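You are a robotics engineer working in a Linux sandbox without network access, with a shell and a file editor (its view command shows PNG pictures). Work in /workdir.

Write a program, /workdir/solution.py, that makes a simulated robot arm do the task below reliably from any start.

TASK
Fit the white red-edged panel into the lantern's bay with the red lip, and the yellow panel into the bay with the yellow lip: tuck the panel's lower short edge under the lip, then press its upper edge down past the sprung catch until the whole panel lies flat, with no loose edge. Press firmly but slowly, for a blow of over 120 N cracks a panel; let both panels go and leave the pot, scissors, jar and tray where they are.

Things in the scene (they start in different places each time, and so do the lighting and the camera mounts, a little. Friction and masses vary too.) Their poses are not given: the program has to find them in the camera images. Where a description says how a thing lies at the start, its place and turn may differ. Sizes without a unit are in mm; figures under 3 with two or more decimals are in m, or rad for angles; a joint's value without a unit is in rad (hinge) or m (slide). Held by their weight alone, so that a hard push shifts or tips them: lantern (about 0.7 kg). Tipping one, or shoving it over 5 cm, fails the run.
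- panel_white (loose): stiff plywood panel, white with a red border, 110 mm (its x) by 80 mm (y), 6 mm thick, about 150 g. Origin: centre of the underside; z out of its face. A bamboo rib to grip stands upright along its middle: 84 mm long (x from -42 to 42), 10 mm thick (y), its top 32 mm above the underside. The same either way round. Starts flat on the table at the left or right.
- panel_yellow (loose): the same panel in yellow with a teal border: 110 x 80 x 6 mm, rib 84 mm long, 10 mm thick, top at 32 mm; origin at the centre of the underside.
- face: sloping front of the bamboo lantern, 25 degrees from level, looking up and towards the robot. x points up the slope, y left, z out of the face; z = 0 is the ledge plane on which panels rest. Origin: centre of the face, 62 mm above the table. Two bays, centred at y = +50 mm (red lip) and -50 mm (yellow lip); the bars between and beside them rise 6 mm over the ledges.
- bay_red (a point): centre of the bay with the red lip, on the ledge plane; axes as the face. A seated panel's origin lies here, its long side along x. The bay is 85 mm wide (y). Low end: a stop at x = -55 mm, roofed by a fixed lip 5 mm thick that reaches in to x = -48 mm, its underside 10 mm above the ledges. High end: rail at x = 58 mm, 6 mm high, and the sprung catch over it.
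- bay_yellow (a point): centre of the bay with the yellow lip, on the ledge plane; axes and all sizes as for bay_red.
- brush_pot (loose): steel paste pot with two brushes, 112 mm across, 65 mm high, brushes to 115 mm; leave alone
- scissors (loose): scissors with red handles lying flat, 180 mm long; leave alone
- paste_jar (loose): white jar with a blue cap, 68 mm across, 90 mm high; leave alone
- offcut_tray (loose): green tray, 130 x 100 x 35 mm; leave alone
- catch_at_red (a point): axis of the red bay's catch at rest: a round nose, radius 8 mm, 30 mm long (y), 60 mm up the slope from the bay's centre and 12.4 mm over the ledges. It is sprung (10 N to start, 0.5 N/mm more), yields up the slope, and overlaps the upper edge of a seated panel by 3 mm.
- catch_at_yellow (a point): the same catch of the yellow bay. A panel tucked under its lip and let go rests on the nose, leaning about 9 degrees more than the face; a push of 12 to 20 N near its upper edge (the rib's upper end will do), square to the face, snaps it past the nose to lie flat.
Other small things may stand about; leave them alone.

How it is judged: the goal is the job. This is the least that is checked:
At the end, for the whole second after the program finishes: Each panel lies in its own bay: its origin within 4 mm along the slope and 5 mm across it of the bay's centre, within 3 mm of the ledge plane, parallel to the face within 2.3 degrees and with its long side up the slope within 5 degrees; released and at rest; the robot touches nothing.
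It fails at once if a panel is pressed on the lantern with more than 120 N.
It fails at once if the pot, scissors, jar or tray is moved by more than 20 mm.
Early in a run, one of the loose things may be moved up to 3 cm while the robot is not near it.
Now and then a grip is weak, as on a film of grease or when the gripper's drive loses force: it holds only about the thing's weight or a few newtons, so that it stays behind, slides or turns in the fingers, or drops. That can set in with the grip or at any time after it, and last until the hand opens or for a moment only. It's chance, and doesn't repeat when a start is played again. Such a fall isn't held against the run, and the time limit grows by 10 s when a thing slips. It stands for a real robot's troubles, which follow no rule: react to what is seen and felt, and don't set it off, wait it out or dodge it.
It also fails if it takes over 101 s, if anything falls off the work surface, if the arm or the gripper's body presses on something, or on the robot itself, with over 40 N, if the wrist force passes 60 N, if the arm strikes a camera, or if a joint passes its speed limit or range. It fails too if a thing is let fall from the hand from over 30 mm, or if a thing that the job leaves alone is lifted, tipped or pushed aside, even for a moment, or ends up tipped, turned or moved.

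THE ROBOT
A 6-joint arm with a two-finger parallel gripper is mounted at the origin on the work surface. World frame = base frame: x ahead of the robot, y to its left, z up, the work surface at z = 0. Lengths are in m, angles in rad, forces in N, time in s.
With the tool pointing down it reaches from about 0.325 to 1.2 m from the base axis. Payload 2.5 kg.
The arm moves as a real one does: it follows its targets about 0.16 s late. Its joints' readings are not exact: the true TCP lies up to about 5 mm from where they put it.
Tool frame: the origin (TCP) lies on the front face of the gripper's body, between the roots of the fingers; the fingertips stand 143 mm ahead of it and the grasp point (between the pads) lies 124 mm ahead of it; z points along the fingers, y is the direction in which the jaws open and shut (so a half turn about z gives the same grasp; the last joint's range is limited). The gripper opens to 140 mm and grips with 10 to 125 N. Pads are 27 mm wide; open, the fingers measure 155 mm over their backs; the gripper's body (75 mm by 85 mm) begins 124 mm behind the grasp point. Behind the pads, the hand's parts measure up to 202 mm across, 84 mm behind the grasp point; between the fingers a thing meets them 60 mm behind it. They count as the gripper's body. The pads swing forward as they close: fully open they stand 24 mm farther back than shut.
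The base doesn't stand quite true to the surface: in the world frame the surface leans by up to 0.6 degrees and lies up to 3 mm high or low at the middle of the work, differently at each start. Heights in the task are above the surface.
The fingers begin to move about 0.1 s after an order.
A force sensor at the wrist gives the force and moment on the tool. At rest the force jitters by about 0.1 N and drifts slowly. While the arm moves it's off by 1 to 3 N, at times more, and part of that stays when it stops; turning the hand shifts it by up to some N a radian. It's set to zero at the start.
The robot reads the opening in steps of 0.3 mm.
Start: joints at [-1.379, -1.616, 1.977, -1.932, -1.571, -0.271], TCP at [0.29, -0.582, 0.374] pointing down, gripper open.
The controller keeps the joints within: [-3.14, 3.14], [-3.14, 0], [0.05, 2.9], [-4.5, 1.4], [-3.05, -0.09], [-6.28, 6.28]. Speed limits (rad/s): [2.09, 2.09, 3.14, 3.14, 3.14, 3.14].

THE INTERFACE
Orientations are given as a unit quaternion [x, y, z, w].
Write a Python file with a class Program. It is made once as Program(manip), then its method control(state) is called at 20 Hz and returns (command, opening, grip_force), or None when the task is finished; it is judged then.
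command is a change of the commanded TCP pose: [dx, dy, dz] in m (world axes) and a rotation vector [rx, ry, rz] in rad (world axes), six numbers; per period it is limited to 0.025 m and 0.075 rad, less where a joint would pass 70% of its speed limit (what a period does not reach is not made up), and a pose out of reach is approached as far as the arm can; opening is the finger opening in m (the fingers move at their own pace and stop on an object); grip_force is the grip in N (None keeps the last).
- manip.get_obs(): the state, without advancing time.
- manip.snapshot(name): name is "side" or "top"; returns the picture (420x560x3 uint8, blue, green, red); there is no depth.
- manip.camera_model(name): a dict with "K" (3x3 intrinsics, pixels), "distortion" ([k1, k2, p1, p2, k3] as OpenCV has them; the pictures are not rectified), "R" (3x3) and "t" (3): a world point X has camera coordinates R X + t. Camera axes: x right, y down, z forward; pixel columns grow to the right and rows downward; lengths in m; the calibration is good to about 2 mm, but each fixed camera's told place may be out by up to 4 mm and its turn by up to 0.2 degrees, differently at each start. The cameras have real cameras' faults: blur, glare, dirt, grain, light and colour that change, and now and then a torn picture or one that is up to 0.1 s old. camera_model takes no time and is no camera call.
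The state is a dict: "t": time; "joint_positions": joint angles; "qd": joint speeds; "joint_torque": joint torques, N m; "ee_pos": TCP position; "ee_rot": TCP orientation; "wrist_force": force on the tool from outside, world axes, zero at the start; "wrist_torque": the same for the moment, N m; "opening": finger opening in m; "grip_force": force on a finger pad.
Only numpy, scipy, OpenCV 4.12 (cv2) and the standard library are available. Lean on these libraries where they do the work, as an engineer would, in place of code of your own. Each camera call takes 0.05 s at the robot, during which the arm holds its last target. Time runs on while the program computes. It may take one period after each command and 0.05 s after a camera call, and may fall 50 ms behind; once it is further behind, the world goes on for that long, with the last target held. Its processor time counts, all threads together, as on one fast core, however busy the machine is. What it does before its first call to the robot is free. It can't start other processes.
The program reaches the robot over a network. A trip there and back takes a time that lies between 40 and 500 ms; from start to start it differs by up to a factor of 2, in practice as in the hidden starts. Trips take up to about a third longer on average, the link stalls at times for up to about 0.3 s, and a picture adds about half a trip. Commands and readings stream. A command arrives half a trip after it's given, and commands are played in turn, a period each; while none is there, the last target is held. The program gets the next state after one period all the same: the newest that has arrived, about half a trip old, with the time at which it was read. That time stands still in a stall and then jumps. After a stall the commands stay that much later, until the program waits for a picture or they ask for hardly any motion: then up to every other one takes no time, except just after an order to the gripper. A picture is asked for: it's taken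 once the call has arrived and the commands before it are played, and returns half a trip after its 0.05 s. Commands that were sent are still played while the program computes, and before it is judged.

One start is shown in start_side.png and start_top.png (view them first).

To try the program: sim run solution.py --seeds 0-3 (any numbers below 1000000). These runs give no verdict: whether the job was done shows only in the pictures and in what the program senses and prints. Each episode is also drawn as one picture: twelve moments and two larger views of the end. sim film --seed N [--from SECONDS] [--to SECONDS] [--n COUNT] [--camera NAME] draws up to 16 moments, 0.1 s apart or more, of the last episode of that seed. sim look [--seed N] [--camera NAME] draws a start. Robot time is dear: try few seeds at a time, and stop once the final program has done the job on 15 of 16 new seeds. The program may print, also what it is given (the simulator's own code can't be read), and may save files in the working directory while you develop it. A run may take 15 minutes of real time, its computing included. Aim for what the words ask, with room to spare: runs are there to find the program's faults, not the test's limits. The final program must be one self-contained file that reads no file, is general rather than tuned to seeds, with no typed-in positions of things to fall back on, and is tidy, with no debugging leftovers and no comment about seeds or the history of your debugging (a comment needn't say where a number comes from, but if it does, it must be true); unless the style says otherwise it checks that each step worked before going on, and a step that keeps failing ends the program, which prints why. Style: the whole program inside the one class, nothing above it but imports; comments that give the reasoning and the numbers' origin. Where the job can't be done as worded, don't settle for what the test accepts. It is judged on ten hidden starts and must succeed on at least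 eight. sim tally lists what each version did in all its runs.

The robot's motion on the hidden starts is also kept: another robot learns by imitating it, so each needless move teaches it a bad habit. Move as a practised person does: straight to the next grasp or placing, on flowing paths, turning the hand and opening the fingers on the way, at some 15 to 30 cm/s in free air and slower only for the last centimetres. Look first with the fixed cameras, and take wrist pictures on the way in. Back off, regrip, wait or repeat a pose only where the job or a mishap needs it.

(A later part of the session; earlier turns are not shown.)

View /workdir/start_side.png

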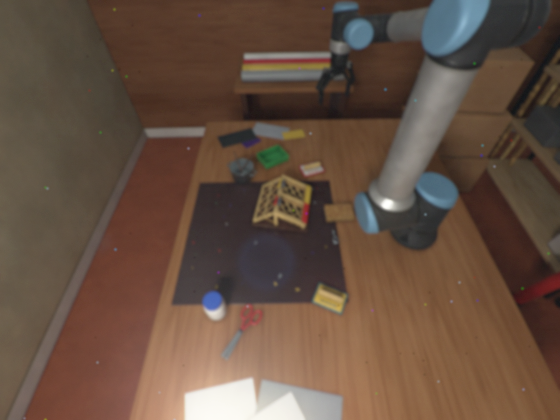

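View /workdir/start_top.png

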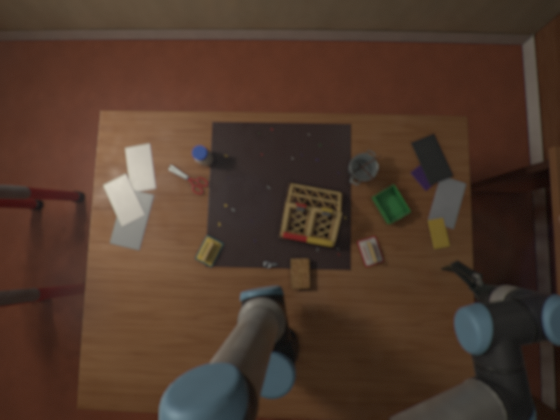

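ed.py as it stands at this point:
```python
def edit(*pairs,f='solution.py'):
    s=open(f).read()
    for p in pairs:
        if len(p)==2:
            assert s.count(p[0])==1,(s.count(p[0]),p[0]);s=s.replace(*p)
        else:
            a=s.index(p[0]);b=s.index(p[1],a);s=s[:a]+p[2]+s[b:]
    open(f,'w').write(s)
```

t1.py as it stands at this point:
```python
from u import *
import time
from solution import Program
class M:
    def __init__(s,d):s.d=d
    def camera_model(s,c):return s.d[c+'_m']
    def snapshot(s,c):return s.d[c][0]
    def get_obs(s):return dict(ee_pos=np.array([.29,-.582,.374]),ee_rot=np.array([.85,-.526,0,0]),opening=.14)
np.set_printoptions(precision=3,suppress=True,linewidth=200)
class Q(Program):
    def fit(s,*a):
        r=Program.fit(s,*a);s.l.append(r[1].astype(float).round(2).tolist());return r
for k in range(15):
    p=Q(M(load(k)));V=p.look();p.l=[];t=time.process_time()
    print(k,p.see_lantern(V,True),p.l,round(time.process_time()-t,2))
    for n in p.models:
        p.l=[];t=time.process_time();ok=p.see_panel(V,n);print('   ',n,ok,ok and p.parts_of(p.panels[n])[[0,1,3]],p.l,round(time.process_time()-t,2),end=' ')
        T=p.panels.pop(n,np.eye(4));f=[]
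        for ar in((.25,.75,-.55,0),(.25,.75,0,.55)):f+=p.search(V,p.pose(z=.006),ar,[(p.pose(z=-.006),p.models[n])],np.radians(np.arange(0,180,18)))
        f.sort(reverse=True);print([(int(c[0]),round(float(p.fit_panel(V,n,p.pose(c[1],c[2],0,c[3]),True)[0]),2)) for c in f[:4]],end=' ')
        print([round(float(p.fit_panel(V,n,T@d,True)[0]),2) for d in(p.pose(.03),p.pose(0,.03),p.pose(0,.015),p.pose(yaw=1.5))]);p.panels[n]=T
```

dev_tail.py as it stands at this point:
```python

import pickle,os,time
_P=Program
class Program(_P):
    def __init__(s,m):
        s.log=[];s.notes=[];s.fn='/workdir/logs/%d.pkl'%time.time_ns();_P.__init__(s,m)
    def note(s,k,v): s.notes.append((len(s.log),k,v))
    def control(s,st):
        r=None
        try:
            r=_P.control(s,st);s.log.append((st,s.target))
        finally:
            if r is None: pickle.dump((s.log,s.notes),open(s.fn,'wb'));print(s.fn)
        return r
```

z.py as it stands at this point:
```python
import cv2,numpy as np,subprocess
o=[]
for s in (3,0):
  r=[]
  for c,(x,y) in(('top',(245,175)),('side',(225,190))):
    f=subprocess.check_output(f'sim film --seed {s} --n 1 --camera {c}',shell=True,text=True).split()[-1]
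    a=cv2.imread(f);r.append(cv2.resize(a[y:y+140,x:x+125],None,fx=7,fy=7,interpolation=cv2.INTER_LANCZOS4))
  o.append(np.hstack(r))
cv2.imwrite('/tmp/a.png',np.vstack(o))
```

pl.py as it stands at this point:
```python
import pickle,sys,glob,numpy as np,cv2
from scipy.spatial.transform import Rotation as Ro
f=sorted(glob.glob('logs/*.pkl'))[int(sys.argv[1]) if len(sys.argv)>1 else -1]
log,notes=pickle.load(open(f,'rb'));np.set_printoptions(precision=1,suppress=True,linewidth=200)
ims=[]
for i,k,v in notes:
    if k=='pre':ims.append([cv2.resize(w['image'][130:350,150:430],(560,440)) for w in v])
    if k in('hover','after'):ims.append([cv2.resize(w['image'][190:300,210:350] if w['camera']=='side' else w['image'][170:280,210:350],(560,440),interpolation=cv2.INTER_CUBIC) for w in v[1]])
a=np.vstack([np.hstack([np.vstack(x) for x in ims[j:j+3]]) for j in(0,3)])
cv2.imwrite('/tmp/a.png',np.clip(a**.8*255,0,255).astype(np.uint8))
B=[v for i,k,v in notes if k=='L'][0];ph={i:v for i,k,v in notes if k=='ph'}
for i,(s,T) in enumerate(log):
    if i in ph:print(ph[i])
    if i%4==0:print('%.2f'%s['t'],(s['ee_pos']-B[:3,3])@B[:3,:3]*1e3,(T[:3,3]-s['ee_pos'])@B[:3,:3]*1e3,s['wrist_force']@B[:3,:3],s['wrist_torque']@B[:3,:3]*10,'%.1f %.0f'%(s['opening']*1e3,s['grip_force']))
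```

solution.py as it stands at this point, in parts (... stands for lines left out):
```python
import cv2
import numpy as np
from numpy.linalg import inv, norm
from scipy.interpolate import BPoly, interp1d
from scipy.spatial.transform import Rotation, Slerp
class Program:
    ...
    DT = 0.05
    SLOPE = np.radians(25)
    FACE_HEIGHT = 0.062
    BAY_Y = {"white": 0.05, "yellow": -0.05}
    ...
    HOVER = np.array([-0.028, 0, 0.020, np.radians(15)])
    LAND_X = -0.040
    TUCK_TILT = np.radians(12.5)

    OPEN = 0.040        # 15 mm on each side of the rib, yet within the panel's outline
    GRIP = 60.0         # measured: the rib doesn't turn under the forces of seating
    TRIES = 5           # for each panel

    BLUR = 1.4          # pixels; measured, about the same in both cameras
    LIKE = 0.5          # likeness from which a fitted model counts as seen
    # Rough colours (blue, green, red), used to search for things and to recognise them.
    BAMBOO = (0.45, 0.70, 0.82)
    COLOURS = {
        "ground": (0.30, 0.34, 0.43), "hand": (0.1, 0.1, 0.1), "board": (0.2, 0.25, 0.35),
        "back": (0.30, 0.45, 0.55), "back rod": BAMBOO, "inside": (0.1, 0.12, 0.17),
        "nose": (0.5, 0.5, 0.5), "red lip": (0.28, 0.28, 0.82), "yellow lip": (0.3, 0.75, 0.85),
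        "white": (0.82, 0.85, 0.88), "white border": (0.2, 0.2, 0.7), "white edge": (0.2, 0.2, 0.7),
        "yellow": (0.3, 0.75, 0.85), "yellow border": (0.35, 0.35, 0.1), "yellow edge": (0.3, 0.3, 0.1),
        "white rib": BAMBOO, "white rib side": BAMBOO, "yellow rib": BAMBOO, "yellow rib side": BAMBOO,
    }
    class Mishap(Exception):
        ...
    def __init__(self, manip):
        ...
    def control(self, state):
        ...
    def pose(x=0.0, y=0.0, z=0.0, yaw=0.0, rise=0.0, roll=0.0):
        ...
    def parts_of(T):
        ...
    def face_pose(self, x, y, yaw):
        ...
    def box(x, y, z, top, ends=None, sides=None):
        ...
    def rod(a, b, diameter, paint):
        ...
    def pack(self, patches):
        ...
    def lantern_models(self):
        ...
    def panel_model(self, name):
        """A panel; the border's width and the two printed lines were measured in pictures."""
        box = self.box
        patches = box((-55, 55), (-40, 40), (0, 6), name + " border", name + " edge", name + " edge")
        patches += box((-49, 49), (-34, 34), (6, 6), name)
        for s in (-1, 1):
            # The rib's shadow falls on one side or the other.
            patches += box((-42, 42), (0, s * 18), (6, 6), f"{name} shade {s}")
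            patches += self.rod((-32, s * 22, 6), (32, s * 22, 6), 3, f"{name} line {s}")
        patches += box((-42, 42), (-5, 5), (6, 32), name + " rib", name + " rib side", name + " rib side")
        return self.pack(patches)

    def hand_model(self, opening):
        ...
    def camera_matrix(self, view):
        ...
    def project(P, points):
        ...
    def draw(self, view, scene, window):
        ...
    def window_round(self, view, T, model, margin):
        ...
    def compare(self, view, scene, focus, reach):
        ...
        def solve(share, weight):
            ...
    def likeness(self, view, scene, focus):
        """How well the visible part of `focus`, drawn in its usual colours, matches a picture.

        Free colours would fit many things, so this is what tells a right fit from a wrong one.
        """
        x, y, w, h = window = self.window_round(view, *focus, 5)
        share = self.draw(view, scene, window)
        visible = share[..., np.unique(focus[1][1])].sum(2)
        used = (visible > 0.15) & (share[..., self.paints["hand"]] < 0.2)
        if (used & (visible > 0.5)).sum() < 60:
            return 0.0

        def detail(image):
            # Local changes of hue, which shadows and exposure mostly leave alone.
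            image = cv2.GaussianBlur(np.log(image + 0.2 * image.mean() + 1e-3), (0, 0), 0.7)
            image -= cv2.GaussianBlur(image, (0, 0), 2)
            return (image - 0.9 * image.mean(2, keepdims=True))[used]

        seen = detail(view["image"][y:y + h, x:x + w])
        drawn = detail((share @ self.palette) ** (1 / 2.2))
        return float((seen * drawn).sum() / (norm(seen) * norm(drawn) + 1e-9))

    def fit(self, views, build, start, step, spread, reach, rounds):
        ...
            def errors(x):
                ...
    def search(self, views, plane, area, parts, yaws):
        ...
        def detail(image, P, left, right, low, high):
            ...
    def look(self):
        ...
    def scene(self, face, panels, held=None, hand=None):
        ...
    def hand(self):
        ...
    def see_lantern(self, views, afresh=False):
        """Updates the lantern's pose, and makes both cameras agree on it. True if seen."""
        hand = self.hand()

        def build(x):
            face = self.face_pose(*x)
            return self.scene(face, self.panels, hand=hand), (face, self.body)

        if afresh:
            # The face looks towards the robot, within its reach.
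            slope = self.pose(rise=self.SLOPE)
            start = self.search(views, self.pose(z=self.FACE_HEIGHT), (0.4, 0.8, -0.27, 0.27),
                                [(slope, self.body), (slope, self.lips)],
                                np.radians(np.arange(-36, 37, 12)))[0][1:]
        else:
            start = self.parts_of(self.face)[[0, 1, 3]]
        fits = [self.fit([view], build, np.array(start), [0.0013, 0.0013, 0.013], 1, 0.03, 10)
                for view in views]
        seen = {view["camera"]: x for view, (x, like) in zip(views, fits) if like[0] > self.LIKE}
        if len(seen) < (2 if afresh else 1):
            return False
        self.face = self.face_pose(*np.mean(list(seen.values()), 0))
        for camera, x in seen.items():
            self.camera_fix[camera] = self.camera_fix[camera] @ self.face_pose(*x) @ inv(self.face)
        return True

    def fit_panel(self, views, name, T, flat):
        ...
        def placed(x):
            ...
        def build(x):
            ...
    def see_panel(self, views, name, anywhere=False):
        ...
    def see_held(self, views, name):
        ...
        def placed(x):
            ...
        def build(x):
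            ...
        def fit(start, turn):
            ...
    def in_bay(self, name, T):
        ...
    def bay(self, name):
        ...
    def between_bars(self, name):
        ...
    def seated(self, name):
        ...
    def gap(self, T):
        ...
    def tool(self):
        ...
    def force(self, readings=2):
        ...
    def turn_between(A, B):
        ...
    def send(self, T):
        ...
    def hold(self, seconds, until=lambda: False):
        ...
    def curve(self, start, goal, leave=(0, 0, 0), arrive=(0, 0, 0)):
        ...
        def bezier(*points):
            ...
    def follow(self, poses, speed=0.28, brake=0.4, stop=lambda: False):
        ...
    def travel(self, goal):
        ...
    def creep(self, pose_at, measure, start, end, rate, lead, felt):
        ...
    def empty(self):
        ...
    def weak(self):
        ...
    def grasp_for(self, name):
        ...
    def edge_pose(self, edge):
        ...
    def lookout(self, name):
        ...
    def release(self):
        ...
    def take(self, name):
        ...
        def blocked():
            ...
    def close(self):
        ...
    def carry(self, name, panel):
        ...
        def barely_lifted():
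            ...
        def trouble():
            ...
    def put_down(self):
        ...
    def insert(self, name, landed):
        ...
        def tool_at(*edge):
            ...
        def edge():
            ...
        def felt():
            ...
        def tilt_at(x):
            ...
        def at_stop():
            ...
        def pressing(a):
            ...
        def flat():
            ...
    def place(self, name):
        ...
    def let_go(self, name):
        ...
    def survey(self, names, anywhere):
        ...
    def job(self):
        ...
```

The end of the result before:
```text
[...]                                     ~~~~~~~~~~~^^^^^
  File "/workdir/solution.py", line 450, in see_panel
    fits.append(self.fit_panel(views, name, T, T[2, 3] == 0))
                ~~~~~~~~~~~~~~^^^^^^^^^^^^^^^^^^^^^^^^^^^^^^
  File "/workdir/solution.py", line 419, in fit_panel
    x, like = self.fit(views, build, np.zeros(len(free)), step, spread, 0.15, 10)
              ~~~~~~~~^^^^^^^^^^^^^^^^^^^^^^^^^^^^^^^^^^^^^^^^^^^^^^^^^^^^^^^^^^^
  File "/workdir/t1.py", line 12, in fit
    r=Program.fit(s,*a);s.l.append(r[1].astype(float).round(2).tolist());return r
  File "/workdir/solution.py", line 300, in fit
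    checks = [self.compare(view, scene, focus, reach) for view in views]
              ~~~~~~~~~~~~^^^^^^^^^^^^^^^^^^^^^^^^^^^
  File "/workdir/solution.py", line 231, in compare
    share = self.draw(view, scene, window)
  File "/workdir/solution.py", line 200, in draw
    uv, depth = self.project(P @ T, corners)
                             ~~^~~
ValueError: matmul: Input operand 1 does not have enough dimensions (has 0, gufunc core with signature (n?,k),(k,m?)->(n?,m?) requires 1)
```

```bash
cd /workdir; cat > e2.py <<'E'
from ed import edit
edit(('''
        def detail(image):
            # Local changes of hue''','''        return float((seen''','''        seen, drawn = view["image"][y:y + h, x:x + w], (share @ self.palette) ** (1 / 2.2)
        gain = 1.0
        for _ in range(4):
            # The picture's exposure and tint, including what that clips.
            gain *= (seen[used].mean(0) + 1e-3) / np.minimum(gain * drawn[used], 1).mean(0)
        drawn = np.minimum(gain * drawn, 1)
        # The lantern shows by its light and dark; a panel by its hues, which shadows leave alone.
        ignored = 0.3 if focus[1] is self.body else 0.9

        def detail(image):
            image = cv2.GaussianBlur(np.log(image + 0.2 * image.mean() + 1e-3), (0, 0), 0.7)
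            image -= cv2.GaussianBlur(image, (0, 0), 2)
            return (image - ignored * image.mean(2, keepdims=True))[used]

        seen, drawn = detail(seen), detail(drawn)
'''))
E
python3 e2.py; export OMP_NUM_THREADS=1 OPENBLAS_NUM_THREADS=1; python3 t1.py
```

```text
0 True [[0.77], [0.85]] 0.51
    white True [ 0.421 -0.178  0.018] [[0.88, 0.83]] 0.55 [(93, 0.86), (28, 0.23), (28, 0.47), (26, 0.0)] [0.34, 0.13, 0.66, 0.04]
    yellow True [0.469 0.288 1.783] [[0.82, 0.67]] 0.52 [(82, 0.75), (38, 0.35), (36, 0.04), (34, 0.0)] [0.34, 0.01, 0.05, -0.13]
1 True [[0.76], [0.68]] 0.43
    white True [ 0.451 -0.224  0.33 ] [[0.94, 0.89]] 0.59 [(101, 0.92), (29, 0.18), (27, 0.41), (27, 0.41)] [0.78, -0.05, 0.07, -0.0]
    yellow True [0.438 0.384 0.708] [[0.83, 0.85]] 0.77 [(74, 0.84), (47, 0.26), (36, 0.38), (35, 0.44)] [0.15, 0.05, 0.06, -0.07]
2 True [[0.85], [0.87]] 0.53
    white True [ 0.443 -0.307  2.687] [[0.77, 0.85]] 0.82 [(74, 0.81), (31, 0.14), (30, 0.45), (26, 0.45)] [0.78, -0.09, 0.82, 0.34]
    yellow True [0.455 0.403 2.423] [[0.65, 0.76]] 0.69 [(67, 0.7), (50, 0.13), (39, 0.52), (38, 0.1)] [0.36, 0.39, -0.02, -0.1]
3 True [[0.85], [0.83]] 0.51
    white True [ 0.47  -0.371  1.083] [[0.92, 0.84]] 0.52 [(83, 0.88), (36, 0.12), (26, 0.28), (25, 0.27)] [0.76, -0.07, 0.01, -0.16]
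    yellow True [0.441 0.229 1.913] [[0.85, 0.9]] 0.66 [(94, 0.88), (54, 0.14), (37, 0.15), (36, 0.0)] [0.33, -0.15, 0.49, -0.1]
4 True [[0.86], [0.8]] 0.47
    white True [ 0.552 -0.297  0.848] [[0.88, 0.74]] 0.68 [(65, 0.81), (29, 0.13), (27, 0.44), (25, 0.34)] [0.47, -0.17, -0.17, 0.25]
    yellow True [0.423 0.225 1.078] [[0.91, 0.88]] 0.64 [(86, 0.9), (49, 0.14), (37, 0.0), (36, 0.4)] [0.81, -0.08, 0.07, -0.15]
5 True [[0.8], [0.74]] 0.64
    white True [0.373 0.366 1.051] [[0.92, 0.69]] 0.77 [(61, 0.8), (34, 0.4), (29, 0.17), (28, 0.44)] [0.82, -0.01, 0.09, -0.19]
    yellow True [ 0.385 -0.331  2.816] [[0.84, 0.66]] 0.66 [(67, 0.75), (48, 0.29), (33, 0.37), (32, 0.0)] [0.76, -0.13, 0.57, 0.05]
6 True [[0.83], [0.79]] 0.48
    white True [0.467 0.421 1.679] [[0.77, 0.86]] 0.64 [(68, 0.81), (32, 0.01), (31, 0.43), (26, 0.0)] [0.06, -0.06, -0.05, -0.05]
    yellow True [ 0.547 -0.408  2.008] [[0.76, 0.7]] 0.51 [(74, 0.73), (42, 0.06), (37, 0.26), (36, 0.0)] [0.22, 0.12, 0.24, 0.1]
7 True [[0.83], [0.78]] 0.52
    white True [ 0.373 -0.331  0.284] [[0.76, 0.86]] 0.68 [(80, 0.81), (40, 0.27), (30, 0.36), (27, 0.0)] [0.43, -0.0, 0.78, 0.01]
    yellow True [0.483 0.239 1.201] [[0.87, 0.76]] 0.76 [(82, 0.82), (51, 0.34), (40, 0.25), (38, 0.28)] [0.33, -0.13, 0.18, -0.12]
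8 True [[0.84], [0.8]] 0.47
    white True [0.44  0.344 2.232] [[0.92, 0.89]] 0.62 [(77, 0.91), (36, 0.01), (32, 0.26), (30, 0.36)] [0.42, 0.02, 0.06, -0.21]
    yellow True [ 0.376 -0.358  2.428] [[0.83, 0.69]] 0.61 [(78, 0.76), (56, 0.36), (38, 0.51), (34, -0.07)] [0.39, 0.03, 0.79, -0.12]
9 True [[0.79], [0.78]] 0.51
    white True [0.37  0.224 1.199] [[0.88, 0.93]] 0.56 [(83, 0.9), (34, 0.23), (32, 0.27), (27, 0.03)] [0.9, -0.02, 0.8, -0.27]
    yellow True [ 0.499 -0.385  0.914] [[0.63, 0.74]] 0.54 [(76, 0.68), (43, 0.08), (35, 0.48), (33, 0.28)] [0.25, 0.02, -0.27, 0.12]
10 True [[0.86], [0.87]] 0.39
    white True [ 0.33  -0.357  1.716] [[0.88, 0.89]] 0.63 [(77, 0.88), (34, 0.12), (32, 0.33), (26, 0.19)] [0.61, -0.01, 0.21, -0.08]
    yellow True [0.394 0.315 2.016] [[0.69, 0.86]] 0.57 [(75, 0.77), (50, 0.23), (46, 0.43), (38, 0.28)] [0.39, 0.01, 0.51, 0.06]
11 True [[0.62], [0.85]] 0.6
    white True [0.376 0.242 0.534] [[0.79, 0.87]] 0.67 [(77, 0.83), (30, 0.3), (26, 0.01), (26, 0.24)] [0.45, -0.04, 0.15, -0.24]
    yellow True [ 0.384 -0.195  1.478] [[0.86, 0.92]] 0.74 [(95, 0.89), (40, 0.39), (34, 0.0), (33, 0.44)] [0.36, -0.13, 0.13, 0.13]
12 True [[0.76], [0.75]] 0.54
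    white True [ 0.518 -0.391  2.219] [[0.76, 0.84]] 0.71 [(78, 0.8), (32, 0.45), (31, 0.09), (28, 0.26)] [0.61, -0.06, 0.73, -0.11]
    yellow True [0.51  0.341 0.657] [[0.72, 0.85]] 0.62 [(82, 0.79), (49, 0.19), (40, 0.0), (36, 0.34)] [0.36, 0.15, -0.05, -0.15]
13 True [[0.81], [0.82]] 0.54
    white True [ 0.443 -0.214  2.494] [[0.86, 0.93]] 0.71 [(98, 0.89), (35, 0.29), (30, 0.42), (25, 0.11)] [0.41, 0.03, 0.9, 0.13]
    yellow True [0.295 0.352 2.096] [[0.82, 0.87]] 0.71 [(74, 0.84), (49, 0.23), (37, 0.0), (34, -0.0)] [0.33, 0.04, -0.08, -0.22]
14 True [[0.8], [0.76]] 0.5
    white True [0.393 0.366 1.423] [[0.92, 0.92]] 0.79 [(80, 0.92), (35, 0.47), (32, 0.11), (25, 0.25)] [0.6, -0.17, 0.02, 0.04]
    yellow True [ 0.496 -0.239  0.848] [[0.91, 0.84]] 0.59 [(91, 0.87), (51, 0.27), (36, 0.13), (36, 0.35)] [0.27, -0.05, 0.14, -0.07]
```

```bash
cd /workdir; cat > e3.py <<'E'
from ed import edit
edit(("LIKE = 0.5  ","LIKE = 0.56 "),("like[0] > self.LIKE}","like[0] > self.LIKE - 0.1}"))
E
python3 e3.py
cat > dev_tail.py <<'E'

import pickle,os,time
_P=Program
np.set_printoptions(precision=2,suppress=True,linewidth=200)
class Program(_P):
    def __init__(s,m):
        s.log=[];s.notes=[];s.fn='/workdir/logs/%d.pkl'%time.time_ns();_P.__init__(s,m);s.lk=[]
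    def note(s,k,v): s.notes.append((len(s.log),k,v))
    def say(s,*a): print('%.1f'%s.state['t'],*a)
    def control(s,st):
        r=None
        try:
            r=_P.control(s,st);s.log.append((st,s.target,s.opening))
        finally:
            if r is None: s.note('L',s.face);pickle.dump((s.log,s.notes),open(s.fn,'wb'));print(s.fn)
        return r
    def look(s):
        v=_P.look(s);s.note('look',(v,s.state,dict(s.camera_fix),s.face,dict(s.panels),s.in_hand));return v
    def fit(s,*a):
        r=_P.fit(s,*a);s.lk.append(r[1].round(2).tolist());return r
    def see_lantern(s,v,*a):
        s.lk=[];r=_P.see_lantern(s,v,*a);s.say('lantern',r,s.parts_of(s.face)[[0,1,3]]*[1e3,1e3,57.3] if r else '',s.lk);return r
    def see_panel(s,v,n,*a):
        s.lk=[];r=_P.see_panel(s,v,n,*a)
        if r:T=s.panels[n];x=(s.in_bay(n,T) if T[2,3]>.02 else s.parts_of(T))*np.repeat([1e3,57.3],3)
        s.say('  ',n,x.round(1) if r else 'NOT SEEN',s.lk);return r
    def see_held(s,v,n):
        s.lk=[];G=s.in_hand;s.note('held',n);r=_P.see_held(s,v,n);s.say('held',n,r,(s.parts_of(G@inv(s.in_hand))*np.repeat([1e3,57.3],3)).round(1),s.lk);return r
    def creep(s,p,m,a,b,*c):
        s.note('ph','creep');r=yield from _P.creep(s,p,m,a,b,*c);k=57.3 if a>.1 else 1e3
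        s.say('    creep',r[0],'cmd %.1f meas %.1f'%(r[1]*k,m()*k));return r
    def close(s):
        s.note('ph','close');yield from _P.close(s);s.note('ph','closed')
    def release(s):
        s.note('ph','release');yield from _P.release(s)
    def let_go(s,n):
        s.say('let go',s.state['opening'],s.state['grip_force']);s.note('ph','letgo');yield from _P.let_go(s,n)
E
cat > run.sh <<'E'
cat solution.py dev_tail.py $2 > dev.py; sim run dev.py --seeds $1
E
sh run.sh 3-5
```

```text
seed 3: stopped at 90.44 s: the program stopped with an error, or used up its computing time (90.44 s, 15.93 s of it while the program computed)
  peaks (forces smoothed over 0.04 s; joint_speed as a share of its limit): {'wrist_N': 15.48, 'joint_speed': 0.52}
  printed:
    Traceback (most recent call last):
      File "/workdir/dev.py", line 925, in control
        if r is None: s.note('L',s.face);pickle.dump((s.log,s.notes),open(s.fn,'wb'));print(s.fn)
                                         ~~~~~~~~~~~^^^^^^^^^^^^^^^^^^^^^^^^^^^^^^^^^
    OSError: [Errno 27] File too large
    0.6 lantern True [614.93  11.89   2.64] [[0.85], [0.83]]
    0.6    white [ 470.3 -371.5    0.    62.    -0.     0. ] [[0.92, 0.84]]
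    0.6    yellow [441.3 229.2   0.  109.6  -0.    0. ] [[0.85, 0.9]]
    4.0 lantern True [614.93  11.99   2.67] [[0.85], [0.82]]
    4.0    white [ 470.3 -371.6    0.    62.1   -0.     0. ] [[0.81, 0.83]]
    9.3 held white True [ 2.8 -1.9 -3.9 -0.3  0.2  0.4] [[0.92, 0.93], [0.86, 0.92]]
    11.6     creep True cmd -1.9 meas -0.1
    13.3     creep True cmd -55.9 meas -54.2
    16.1     creep True cmd -1.8 meas -0.7
    18.9 lantern True [614.6   12.32   2.16] [[0.86], [0.83]]
    18.9    white [-60.1   2.9   1.3  -1.6  -1.4   7. ] [[0.79, 0.83]]
    18.9    yellow [440.7 228.8   0.  110.   -0.    0. ] [[0.83, 0.9]]
    24.2 held yellow True [-2.4 -0.7 -1.5 -0.4 -0.1 -0.1] [[0.84, 0.89], [0.81, 0.91]]
    26.6     creep True cmd -2.1 meas -0.3
    28.4     creep True cmd -55.9 meas -54.1
    30.8     creep True cmd -0.9 meas 0.3
    33.0 lantern True [614.05  11.49   2.67] [[0.81], [0.77]]
    33.0    yellow [-56.    1.8  -3.9  -1.9   1.4   0.2] [[0.85, 0.78]]
    33.0    white [-59.7   0.8  -2.7  -0.7  -0.2   7.4] [[0.81, 0.77]]
    37.7 held white True [ 2.5 -1.9  2.2 -0.6 -0.1  0.5] [[0.58, 0.52], [0.54, 0.52], [0.55, 0.52]]
    40.2     creep True cmd -2.1 meas -0.4
    40.8     creep True cmd -48.8 meas -44.3
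    white panel, try 2: the edge didn't reach the stop under the lip
    40.8 let go 0.0069689999999999995 59.06310975551605
    41.7     creep True cmd -7.1 meas -1.8
    43.6 lantern True [619.81  11.65   3.29] [[0.8], [0.75]]
    43.6    white [-58.3   1.2  12.1  -1.1  -0.9   7. ] [[0.83, 0.41], [-0.04, 0.16], [0.14], [0.87, 0.46], [0.32, 0.48], [0.32, 0.37]]
    47.0 lantern True [619.95  11.63   3.37] [[0.8], [0.73]]
    47.0    white [-56.4  -0.4   8.8  -0.4  -0.2   6.3] [[0.87, 0.51], [-0.12, 0.03], [0.04], [0.87, 0.57], [0.39, 0.46], [0.44, 0.46]]
    52.2 held white True [ 0.7 -0.1 -7.7 -0.3  0.1  0.4] [[0.6, 0.56], [0.61, 0.49], [0.6, 0.56]]
    53.3     creep True cmd 7.0 meas 11.5
    54.6     creep True cmd 2.0 meas 6.9
    55.9     creep True cmd 2.5 meas 4.7
    white panel, try 3: it kept landing on a bar
    56.5 let go 0.005454 61.51604360719148
    57.5     creep True cmd -10.5 meas -6.7
    59.5 lantern True [623.23  10.98   4.4 ] [[0.79], [0.72]]
    59.5    white [-56.5   5.7  15.4  -2.5  -3.2   7.2] [[0.68, 0.54], [0.02, 0.2], [0.2], [0.29, 0.27], [0.8, 0.53], [0.27, 0.46]]
    62.6 lantern True [623.47  10.83   4.49] [[0.78], [0.75]]
    62.6    white [-55.    4.2  12.   -1.5  -2.5   7.1] [[0.81, 0.62]]
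    66.8 held white True [ -2.6  -3.4 -10.2  -0.6   0.3  -0. ] [[0.59, 0.52], [0.62, 0.54], [0.61, 0.52]]
    68.9     creep True cmd -0.9 meas 0.6
    69.5     creep True cmd -48.8 meas -44.0
    white panel, try 4: the edge didn't reach the stop under the lip
    69.5 let go 0.005757 58.692616999178426
    70.4     creep True cmd -7.8 meas -2.2
    72.4 lantern True [627.57  13.66   5.97] [[0.73], [0.7]]
    72.4    white [-58.4   1.1  13.4  -1.2  -0.9   4.9] [[0.84, 0.34], [0.01, 0.18], [0.15], [0.85, 0.39], [0.3, 0.53], [0.26, 0.29]]
    75.3 lantern True [627.71  13.75   6.01] [[0.71], [0.69]]
    75.3    white [-57.3  -0.3  10.5  -0.5  -0.3   5.8] [[0.84, 0.47], [-0.04, 0.13], [0.13], [0.85, 0.47], [0.39, 0.42], [0.42, 0.34], [0.27]]
    82.0 held white True [ -7.1  -0.5 -14.1  -0.5  -0.    0.3] [[0.57, 0.5], [0.57, 0.5], [0.56, 0.5]]
    white panel, try 5: it has slipped in the fingers
    82.0 let go 0.005151 59.11913116971846
    84.6     creep True cmd -10.0 meas -9.7
    86.4 lantern False  [[0.04], [-0.09]]
    86.4 lantern True [644.73  17.25   5.99] [[0.66], [0.65]]
    86.4    white [-58.9   1.1  11.5  -1.3  -2.2   7.7] [[0.83, 0.38], [0.04, 0.16], [0.15], [0.86, 0.5], [0.25, 0.25], [0.31, 0.56]]
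    90.3 lantern True [644.74  17.46   5.97] [[0.64], [0.69]]
    90.3    white [-58.3  -0.7  11.1  -0.5  -1.2   7. ] [[0.84, 0.45], [0.02, 0.11], [0.11], [0.84, 0.41], [0.29, 0.28], [0.46, 0.35], [0.24]]
    Stopping: the white panel isn't seated after 5 tries.
seed 4: stopped at 93.39 s: the program stopped with an error, or used up its computing time (93.39 s, 13.97 s of it while the program computed)
  peaks (forces smoothed over 0.04 s; joint_speed as a share of its limit): {'wrist_N': 25.36, 'joint_speed': 0.49}
  printed:
    Traceback (most recent call last):
      File "/workdir/dev.py", line 925, in control
        if r is None: s.note('L',s.face);pickle.dump((s.log,s.notes),open(s.fn,'wb'));print(s.fn)
                                         ~~~~~~~~~~~^^^^^^^^^^^^^^^^^^^^^^^^^^^^^^^^^
    OSError: [Errno 27] File too large
    0.6 lantern True [598.44 -76.73 -14.51] [[0.86], [0.8]]
    0.6    white [ 552.5 -297.2    0.    48.6   -0.     0. ] [[0.88, 0.74]]
    0.6    yellow [422.7 224.9   0.   61.8  -0.    0. ] [[0.91, 0.88]]
    4.4 lantern True [598.54 -76.68 -14.43] [[0.86], [0.83]]
    4.4    white [ 549.2 -297.2    0.    51.5   -0.     0. ] [[0.42, 0.75], [0.73], [0.49, 0.76]]
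    10.2 held white True [-0.2 -1.5 -0.6  0.  -0.2  0.4] [[0.92, 0.84], [0.91, 0.84]]
    12.9     creep True cmd -4.4 meas -2.6
    14.6     creep True cmd -55.1 meas -53.4
    17.4     creep True cmd -1.7 meas -0.5
    20.3 lantern True [599.68 -77.21 -15.25] [[0.86], [0.79]]
    20.3    white [-53.8   1.9  -1.5  -0.1   0.    0.4] [[0.8, 0.75]]
    20.3    yellow [422.5 224.8   0.   61.8  -0.    0. ] [[0.87, 0.87]]
    25.6 held yellow True [ 0.7  0.3  4.8 -0.1 -0.   0. ] [[0.79, 0.85], [0.79, 0.84]]
    27.2     creep True cmd 2.0 meas 3.4
    28.5     creep True cmd 1.4 meas 2.9
    29.9     creep True cmd 0.8 meas 2.5
    yellow panel, try 1: it kept landing on a bar
    30.5 let go 0.0069689999999999995 60.11988401412964
    31.5     creep True cmd -8.6 meas -3.4
    33.4 lantern True [599.53 -80.82 -13.76] [[0.81], [0.75]]
    33.4    yellow [-50.4  -1.   -2.1  -0.   12.3   1.6] [[0.84, 0.84]]
    37.2     creep True cmd -53.9 meas -52.1
    39.5     creep True cmd 1.4 meas 2.7
    41.9 lantern True [599.58 -83.02 -13.95] [[0.8], [0.74]]
    41.9    yellow [-54.    1.9  -0.   -0.5   0.    3.6] [[0.77, 0.82]]
    41.9    white [-56.4  -0.9  11.1   0.3   0.5   5.6] [[0.46, 0.73], [0.85, 0.51], [0.43, 0.36], [0.56, 0.38], [0.54], [0.0, 0.0]]
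    47.1 held white True [  0.3  -2.1 -11.7  -0.5  -3.6   0.3] [[0.68, 0.57], [0.69, 0.57]]
    white panel, try 2: it has slipped in the fingers
    47.1 let go 0.005757 58.80577238945989
    49.7     creep False cmd -13.9 meas -14.5
    51.6 lantern True [618.52 -88.83 -14.53] [[-0.03], [0.65]]
    51.6    white [-57.4   0.3  14.8  -0.6  -1.8   5. ] [[0.87, 0.48], [0.88, 0.48], [0.29, 0.21]]
    54.6 lantern True [619.36 -89.13 -14.3 ] [[0.71], [0.7]]
    54.6    white [-58.6  -1.3  11.    0.3   0.5   6.9] [[0.81, 0.49], [0.18, 0.24], [0.8, 0.48], [0.28, 0.18], [0.52, 0.38], [0.54]]
    59.9 held white True [  3.5  -0.2 -11.7  -0.2  -0.3   0.3] [[0.72, 0.58], [0.73, 0.58], [0.71, 0.6]]
    white panel, try 3: it has slipped in the fingers
    59.9 let go 0.005757 58.358911587276815
    62.7     creep False cmd -13.2 meas -13.8
    64.6 lantern True [630.54 -88.81 -11.42] [[0.65], [0.59]]
    64.6    white [-56.3   1.3  16.1  -0.4  -1.5   4.5] [[0.71, 0.19], [0.86, 0.4], [0.26, 0.25], [0.1, 0.3], [0.18], [0.46, 0.34], [0.45]]
    68.0 lantern True [630.95 -88.74 -11.4 ] [[0.68], [0.67]]
    68.0    white [-56.7  -0.4   9.4   0.1  -0.3   8.1] [[0.86, 0.57]]
    72.3 held white True [-0.4 -2.3 -9.3 -0.6  0.   0.1] [[0.65, 0.61], [0.66, 0.6], [0.65, 0.61]]
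    74.2     creep True cmd -0.4 meas 1.6
    74.8     creep True cmd -49.5 meas -44.6
    white panel, try 4: the edge didn't reach the stop under the lip
    74.8 let go 0.006059999999999999 58.54514685081085
    76.0     creep True cmd -8.8 meas -3.8
    78.0 lantern True [631.02 -86.5  -10.27] [[0.7], [0.67]]
    78.0    white [-53.1   5.6   9.9  -0.4  -0.5   7.7] [[0.64, 0.86]]
    79.8 lantern True [631.42 -86.22 -10.44] [[0.66], [0.73]]
    79.8    white [-57.2  -2.6   5.6   0.5  -0.3   7.8] [[0.53, 0.86], [0.23, 0.23], [0.55, 0.37], [0.56], [0.86, 0.71], [0.27, 0.17]]
    85.0 held white True [ 2.6  0.7 -5.  -0.2 -0.3  0.2] [[0.67, 0.59], [0.68, 0.56], [0.66, 0.6]]
    86.7     creep True cmd -0.1 meas 1.6
    87.4     creep True cmd -49.5 meas -44.5
    white panel, try 5: the edge didn't reach the stop under the lip
    87.4 let go 0.006363 58.97310733795166
    88.4     creep True cmd -7.2 meas -2.0
    90.2 lantern True [632.48 -86.11 -10.03] [[0.69], [0.65]]
    90.2    white [-55.3   3.4  16.7  -1.2  -2.3   6.6] [[0.84, 0.55], [0.82, 0.36], [0.23, 0.15], [0.27, 0.39], [0.49, 0.32], [0.45]]
    93.3 lantern True [632.76 -86.02  -9.98] [[0.65], [0.68]]
    93.3    white [-56.1  -1.7   8.4   0.5   0.4   7.3] [[0.86, 0.56]]
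    Stopping: the white panel isn't seated after 5 tries.
seed 5: stopped at 71.08 s: the program stopped with an error, or used up its computing time (71.08 s, 14.07 s of it while the program computed)
  peaks (forces smoothed over 0.04 s; joint_speed as a share of its limit): {'wrist_N': 24.35, 'joint_speed': 0.48}
  printed:
    Traceback (most recent call last):
      File "/workdir/dev.py", line 925, in control
        if r is None: s.note('L',s.face);pickle.dump((s.log,s.notes),open(s.fn,'wb'));print(s.fn)
                                         ~~~~~~~~~~~^^^^^^^^^^^^^^^^^^^^^^^^^^^^^^^^^
    OSError: [Errno 27] File too large
    0.5 lantern True [593.31 144.89  -7.94] [[0.8], [0.72]]
    0.5    white [373.2 365.6   0.   60.1  -0.    0. ] [[0.92, 0.59]]
    0.5    yellow [ 385.2 -330.9    0.   161.1   -0.     0. ] [[0.84, 0.6], [0.42, 0.1], [0.33]]
    4.0 lantern True [593.29 145.08  -7.88] [[0.8], [0.73]]
    4.0    yellow [ 385.9 -331.4    0.   161.6   -0.     0. ] [[0.67, 0.62], [0.66, 0.61], [0.41, 0.06], [0.32], [0.47, 0.08]]
    9.9 held yellow True [ 1.  -3.5 -5.2  0.1  2.8 -0.2] [[0.68, 0.7]]
    11.1     creep True cmd 1.1 meas 2.7
    12.3     creep True cmd 1.1 meas 2.7
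    15.8     creep False cmd -59.7 meas -59.9
    yellow panel, try 1: the edge didn't reach the stop under the lip
    15.8 let go 0.006363 59.7126030921936
    16.7     creep True cmd -9.1 meas -4.0
    18.3 lantern False  [[-0.18], [-0.07]]
    18.3 lantern True [612.92 131.73  -7.74] [[0.76], [0.69]]
    18.3    yellow [449.2 113.1   0.   -5.6  -0.    0. ] [[0.36, 0.14], [0.92, 0.69], [0.33, 0.18], [0.31], [0.48, 0.15], [0.0, 0.0], [0.0], [0.0, 0.0]]
    24.8 held yellow True [-4.3 -3.4 -2.8 -0.3 -0.1 -0.3] [[0.83, 0.86], [0.83, 0.85]]
    27.3     creep True cmd -4.3 meas -2.6
    29.6     creep True cmd -59.2 meas -57.5
    31.8     creep True cmd -1.1 meas 0.1
    34.5 lantern True [613.1  131.68  -7.84] [[0.8], [0.73]]
    34.5    yellow [-56.1   3.3  -0.8  -2.   -0.    0.5] [[0.83, 0.77]]
    34.5    white [372.4 365.1   0.   60.2  -0.    0. ] [[0.8, 0.65]]
    39.4 held white True [-1.6 -3.1 -3.1  0.2  0.4 -0.2] [[0.94, 0.69], [0.93, 0.69]]
    42.0     creep True cmd -5.4 meas -3.7
    44.1     creep True cmd -59.0 meas -57.3
    46.4     creep True cmd -1.4 meas -0.3
    48.1 lantern True [613.38 131.96  -8.52] [[0.83], [0.7]]
    48.1    white NOT SEEN [[0.74, 0.34], [0.26, 0.52], [0.21, 0.0], [0.34], [0.26, 0.4], [0.38, 0.12], [0.23, 0.27], [0.31]]
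    50.7 lantern True [613.52 132.21  -8.48] [[0.83], [0.69]]
    50.7    white [-63.1   1.8   0.1  -1.1   0.9   1.3] [[0.81, 0.48], [0.26, 0.51], [0.27, 0.0], [0.31], [0.32, 0.0], [0.21, 0.27], [0.34]]
    57.1 held white False [ 0.  0.  0.  0. -0.  0.] [[0.73, 0.27], [0.7, 0.38]]
    58.2 held white False [ 0.  0.  0.  0. -0.  0.] [[0.72, 0.29], [0.67, 0.43]]
    white panel, try 2: it wasn't seen in the hand
    58.2 let go 0.006666 59.340779458989346
    60.4     creep True cmd -23.6 meas -18.8
    62.1 lantern True [624.78 131.3   -8.11] [[0.77], [0.65]]
    62.1    white NOT SEEN [[0.82, 0.29], [0.3, 0.5], [0.21, 0.24], [0.26, 0.12]]
    64.0 lantern True [624.85 131.5   -8.05] [[0.78], [0.64]]
    64.0    white NOT SEEN [[0.69, 0.28], [0.29, 0.5], [0.2, 0.24]]
    68.8 lantern True [624.83 131.22  -8.  ] [[0.78], [0.63]]
    68.8    white NOT SEEN [[0.79, 0.21], [0.27, 0.51], [-0.08, 0.26], [0.5], [0.19, 0.6], [0.0, 0.0], [0.0], [0.0, 0.0]]
    71.0 lantern True [624.91 131.44  -7.99] [[0.78], [0.62]]
    71.0    white NOT SEEN [[0.8, 0.24], [0.27, 0.52], [-0.09, 0.25], [0.53], [0.2, 0.61], [0.0, 0.0], [0.0], [0.0, 0.0]]
    Stopping: can't find the lantern and the panels lying rib up.
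seed 3 drawn, picture: /workdir/pics/film_19_3.png
seed 4 drawn, picture: /workdir/pics/film_19_4.png
seed 5 drawn, picture: /workdir/pics/film_19_5.png
3 run
```

```bash
cd /workdir; cat > zf.py <<'E'
import cv2,numpy as np,subprocess,sys
s=sys.argv[1];ts=sys.argv[2].split(',');cx=[int(v) for v in sys.argv[3].split(',')] if len(sys.argv)>3 else [300,225,280,255]
o=[]
for t in ts:
  r=[]
  for c,(x,y) in(('top',cx[:2]),('side',cx[2:])):
    f=subprocess.check_output(f'sim film --seed {s} --from {t} --to {float(t)+.05} --n 1 --camera {c}',shell=True,text=True).split()[-1]
    a=cv2.imread(f);b=cv2.resize(a[y-60:y+60,x-70:x+70],None,fx=3.3,fy=3.3,interpolation=cv2.INTER_LANCZOS4);cv2.putText(b,t,(5,20),0,.7,(255,255,255),2);r.append(b)
  o.append(np.vstack(r))
while len(o)%4:o.append(o[0]*0)
cv2.imwrite('/tmp/a.png',np.vstack([np.hstack(o[i:i+4]) for i in range(0,len(o),4)]))
E
python3 zf.py 5 9.9,11.1,12.5,14,15.8,16.7,18.3,48 265,215,275,275; ls -la logs
```

View /tmp/a.png

```text
total 230176
drwxr-xr-x 2 agent agent     4096 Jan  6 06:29 .
drwxr-xr-x 5 agent agent     4096 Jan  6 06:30 ..
-rw-r--r-- 1 agent agent 34364942 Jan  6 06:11 1799215786308157633.pkl
-rw-r--r-- 1 agent agent 67108864 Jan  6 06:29 1799216692965403475.pkl
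-rw-r--r-- 1 agent agent 67108864 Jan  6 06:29 1799216692976458967.pkl
-rw-r--r-- 1 agent agent 67108864 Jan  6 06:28 1799216692980603482.pkl
```

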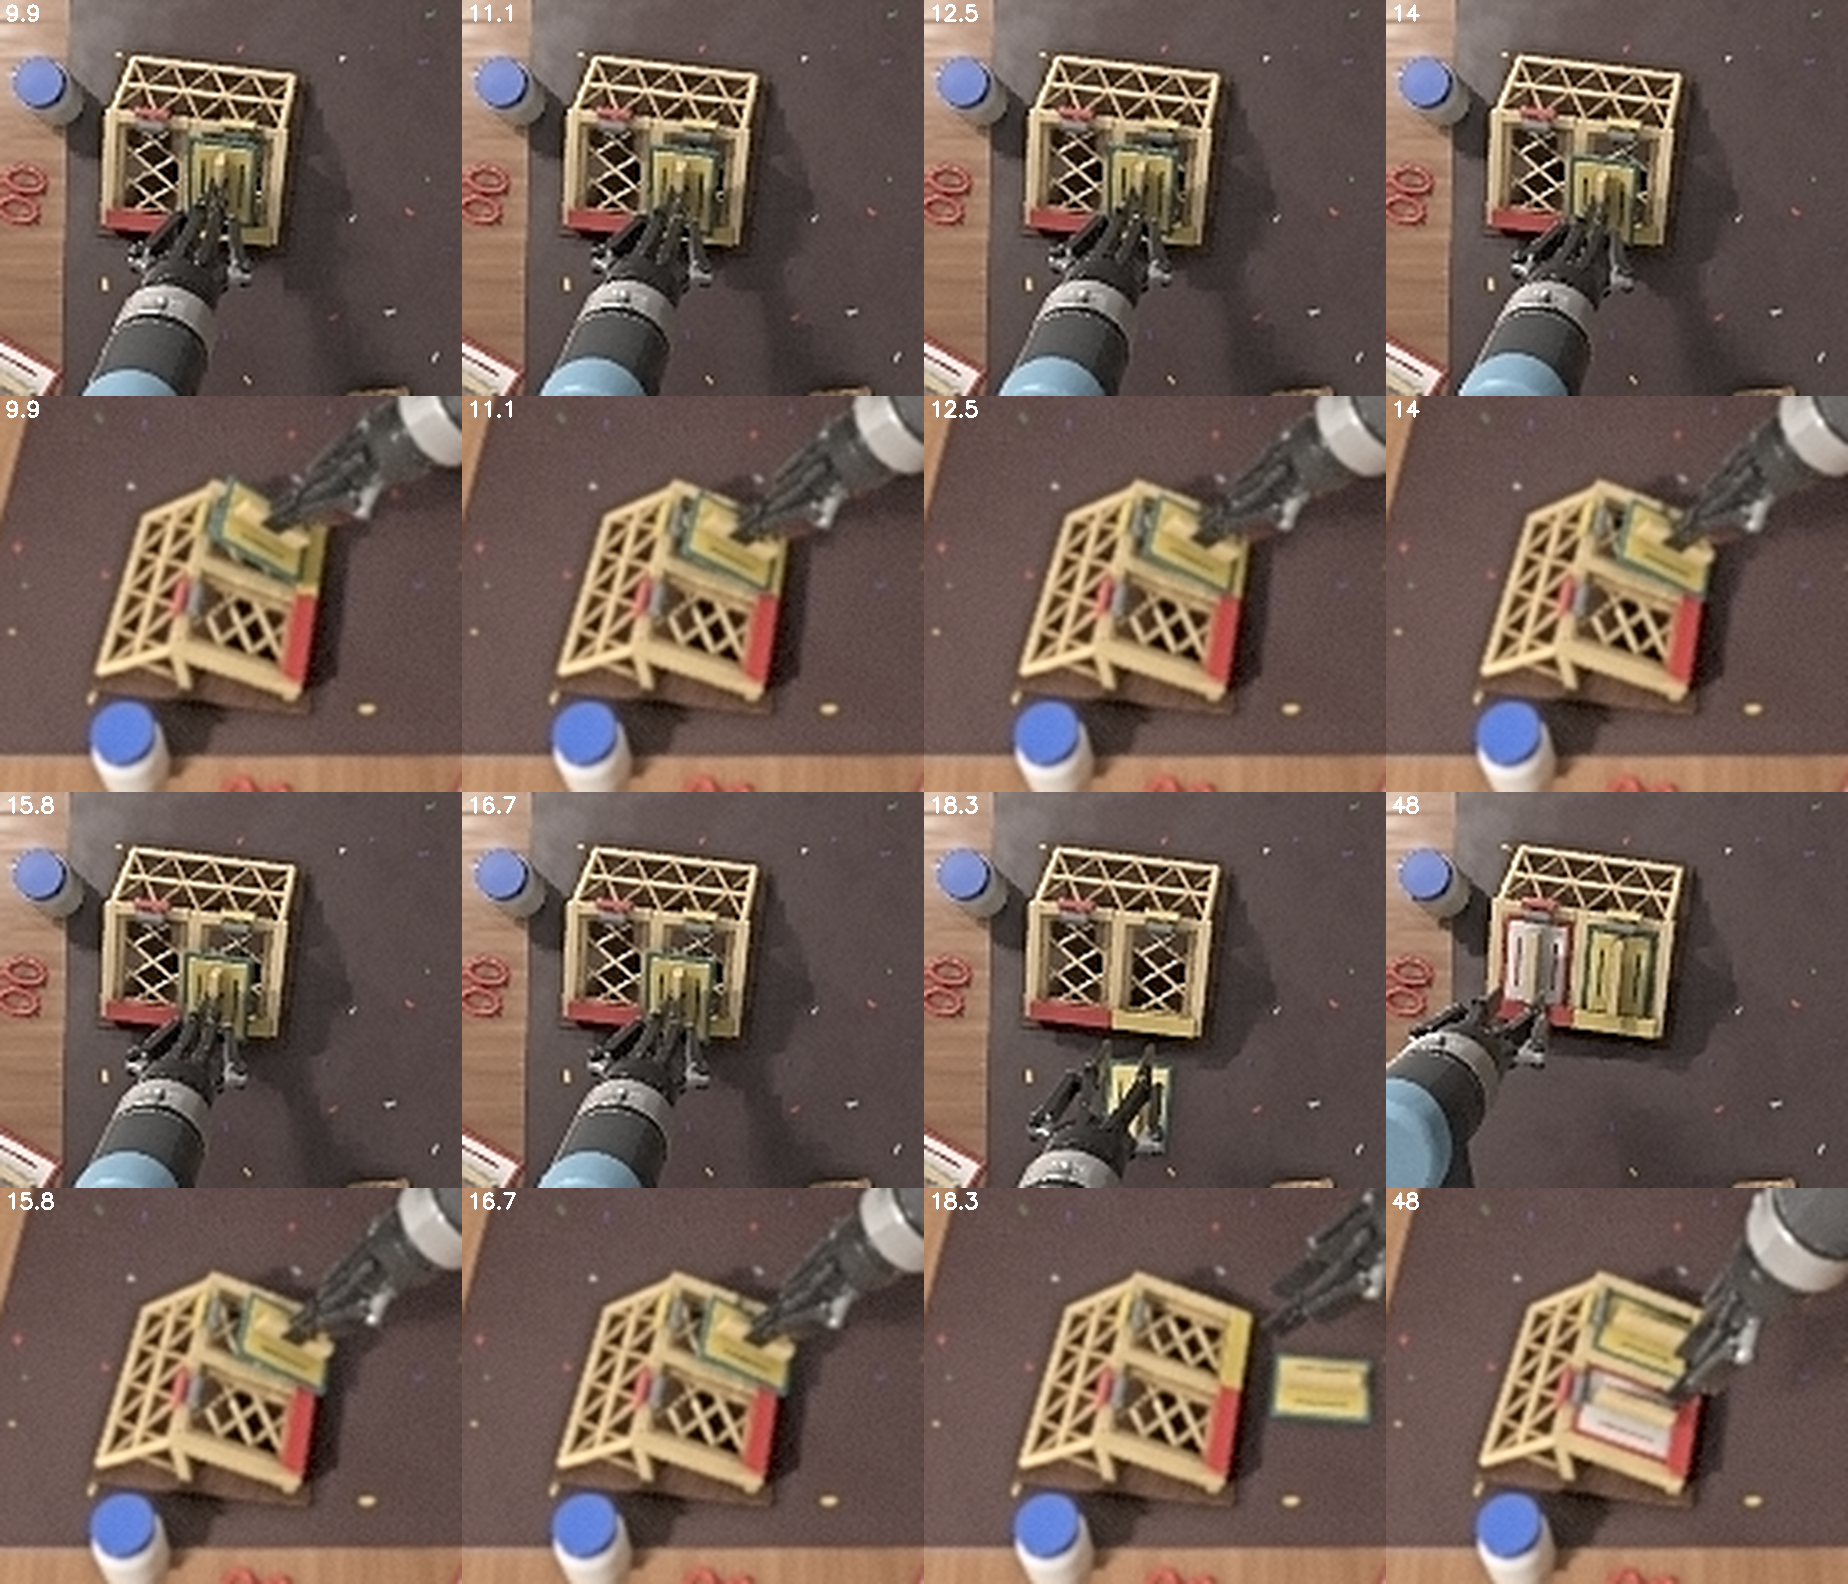

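```bash
cd /workdir; cat > sal.py <<'E'
import pickle,glob,numpy as np,os
for f in sorted(glob.glob('logs/*.pkl'))[1:]:
    b=open(f,'rb').read();import io
    U=pickle._Unpickler(io.BytesIO(b))
    try:U.load()
    except Exception as e:pass
    m=list(U.memo.values());log=max((x for x in m if isinstance(x,list)),key=len)
    notes=[x for x in m if isinstance(x,tuple) and len(x)==3 and isinstance(x[0],int) and isinstance(x[1],str)]
    for i,k,v in notes:
        if k=='look':
            for w in v[0]:w['image']=np.round(w['image']*255).astype(np.uint8)
    print(f,len(log),[(round(v[1]['t'],1)) for i,k,v in notes if k=='look'])
    pickle.dump((log,notes),open(f,'wb'))
E
python3 sal.py; mkdir -p old; mv logs/1799215786308157633.pkl old/
python3 - <<'E'
from ed import edit
edit(("s.note('look',(v,","s.note('look',([{**w,'image':np.round(w['image']*255).astype(np.uint8)} for w in v],"),f='dev_tail.py')
E
cat > t4.py <<'E'
exec(open('t1.py').read().split('class Q')[0])
from scipy.optimize import minimize
class Q(Program):
    prm=dict(b=6,bx=6,ly=22,lx=32,sh=18,rz=32,rx=42,ry=5,fz=6)
    def panel_model(self,name):
        globals().update(self.prm);box=self.box
        patches = box((-55, 55), (-40, 40), (0, 6), name + " border", name + " border", name + " border")
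        patches += box((bx-55, 55-bx), (b-40, 40-b), (6, fz), name)
        for s in (-1, 1):
            patches += box((-42, 42), (0, s * sh), (6, 6), f"{name} shade {s}")
            patches += self.rod((-lx, s * ly, 6), (lx, s * ly, 6), 3, f"{name} line {s}")
        patches += box((-rx, rx), (-ry, ry), (6, rz), name + " rib", name + " rib side", name + " rib side")
        return self.pack(patches)
items=[]
for k in range(15):
    p=Q(M(load(k)));V=p.look();p.see_lantern(V,True)
    for n in p.models:
        p.see_panel(V,n)
        for v in V:items.append((p,v,n,p.fit_panel([v],n,p.panels[n],True)[1]))
for name in('white','yellow'):
  prm=dict(Q.prm);N=list(prm)
  for it in range(6):
    H=np.eye(len(N))*30;g=np.zeros(len(N))
    for p,v,n,T in items:
        if n!=name:continue
        def mod(q):p.prm=q;return p.panel_model(n)
        m=mod(prm);sc=lambda T,m:[(T,m)] if np.linalg.norm(T[:2,3]-p.face[:2,3])>.27 else None
        if sc(T,m) is None:continue
        f=p.compare(v,sc(T,m),(T,m),.1);r=f(sc(T,m))
        J=np.array([f(sc(T,mod({**prm,a:prm[a]+.7})))-f(sc(T,mod({**prm,a:prm[a]-.7}))) for a in N]).T/1.4
        Jp=np.array([f(sc(T@p.pose(*d),m))-f(sc(T@p.pose(*-d),m)) for d in np.diag([.001,.001,0,.02])[[0,1,3]]]).T
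        J-=Jp@np.linalg.lstsq(Jp,J,rcond=None)[0];H+=J.T@J;g-=J.T@r
    for a,d in zip(N,np.clip(np.linalg.solve(H,g),-2,2)):prm[a]+=d
    print(name,{a:round(float(b),1) for a,b in prm.items()})
E
export OMP_NUM_THREADS=1 OPENBLAS_NUM_THREADS=1; python3 t4.py
```

```text
logs/1799216692965403475.pkl 1311 [0.6, 4.4, 10.2, 20.3, 25.6, 33.4, 41.9, 47.1, 51.6, 54.6, 59.9]
logs/1799216692976458967.pkl 1233 [0.6, 4.0, 9.3, 18.9, 24.2, 33.0, 37.7, 43.6, 47.0, 52.2, 59.5]
logs/1799216692980603482.pkl 980 [0.5, 4.0, 9.9, 18.3, 24.8, 34.5, 39.4, 48.1, 50.7, 57.1, 58.2]
white {'b': 6.0, 'bx': 6.0, 'ly': 22.1, 'lx': 31.2, 'sh': 18.2, 'rz': 31.3, 'rx': 42.3, 'ry': 5.0, 'fz': 5.7}
white {'b': 6.0, 'bx': 6.1, 'ly': 22.2, 'lx': 30.8, 'sh': 18.3, 'rz': 30.8, 'rx': 42.4, 'ry': 5.1, 'fz': 5.6}
white {'b': 6.0, 'bx': 6.1, 'ly': 22.2, 'lx': 30.6, 'sh': 18.4, 'rz': 30.5, 'rx': 42.5, 'ry': 5.0, 'fz': 5.5}
white {'b': 6.1, 'bx': 6.1, 'ly': 22.3, 'lx': 30.6, 'sh': 18.4, 'rz': 30.2, 'rx': 42.7, 'ry': 5.1, 'fz': 5.4}
white {'b': 6.1, 'bx': 6.1, 'ly': 22.3, 'lx': 30.5, 'sh': 18.5, 'rz': 30.1, 'rx': 42.7, 'ry': 5.0, 'fz': 5.4}
white {'b': 6.1, 'bx': 6.1, 'ly': 22.3, 'lx': 30.3, 'sh': 18.6, 'rz': 30.0, 'rx': 42.8, 'ry': 5.0, 'fz': 5.4}
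yellow {'b': 5.7, 'bx': 6.0, 'ly': 22.3, 'lx': 31.5, 'sh': 18.0, 'rz': 30.8, 'rx': 42.1, 'ry': 4.5, 'fz': 5.7}
yellow {'b': 5.5, 'bx': 5.9, 'ly': 22.3, 'lx': 31.3, 'sh': 17.9, 'rz': 30.2, 'rx': 42.2, 'ry': 4.3, 'fz': 5.7}
yellow {'b': 5.6, 'bx': 6.0, 'ly': 22.4, 'lx': 31.1, 'sh': 18.1, 'rz': 29.8, 'rx': 42.3, 'ry': 4.3, 'fz': 5.6}
yellow {'b': 5.5, 'bx': 6.0, 'ly': 22.4, 'lx': 31.1, 'sh': 18.0, 'rz': 29.3, 'rx': 42.5, 'ry': 4.5, 'fz': 5.6}
yellow {'b': 5.5, 'bx': 5.9, 'ly': 22.4, 'lx': 31.1, 'sh': 18.1, 'rz': 28.9, 'rx': 42.6, 'ry': 4.6, 'fz': 5.5}
yellow {'b': 5.5, 'bx': 5.9, 'ly': 22.4, 'lx': 31.1, 'sh': 18.1, 'rz': 29.3, 'rx': 42.6, 'ry': 4.6, 'fz': 5.6}
```

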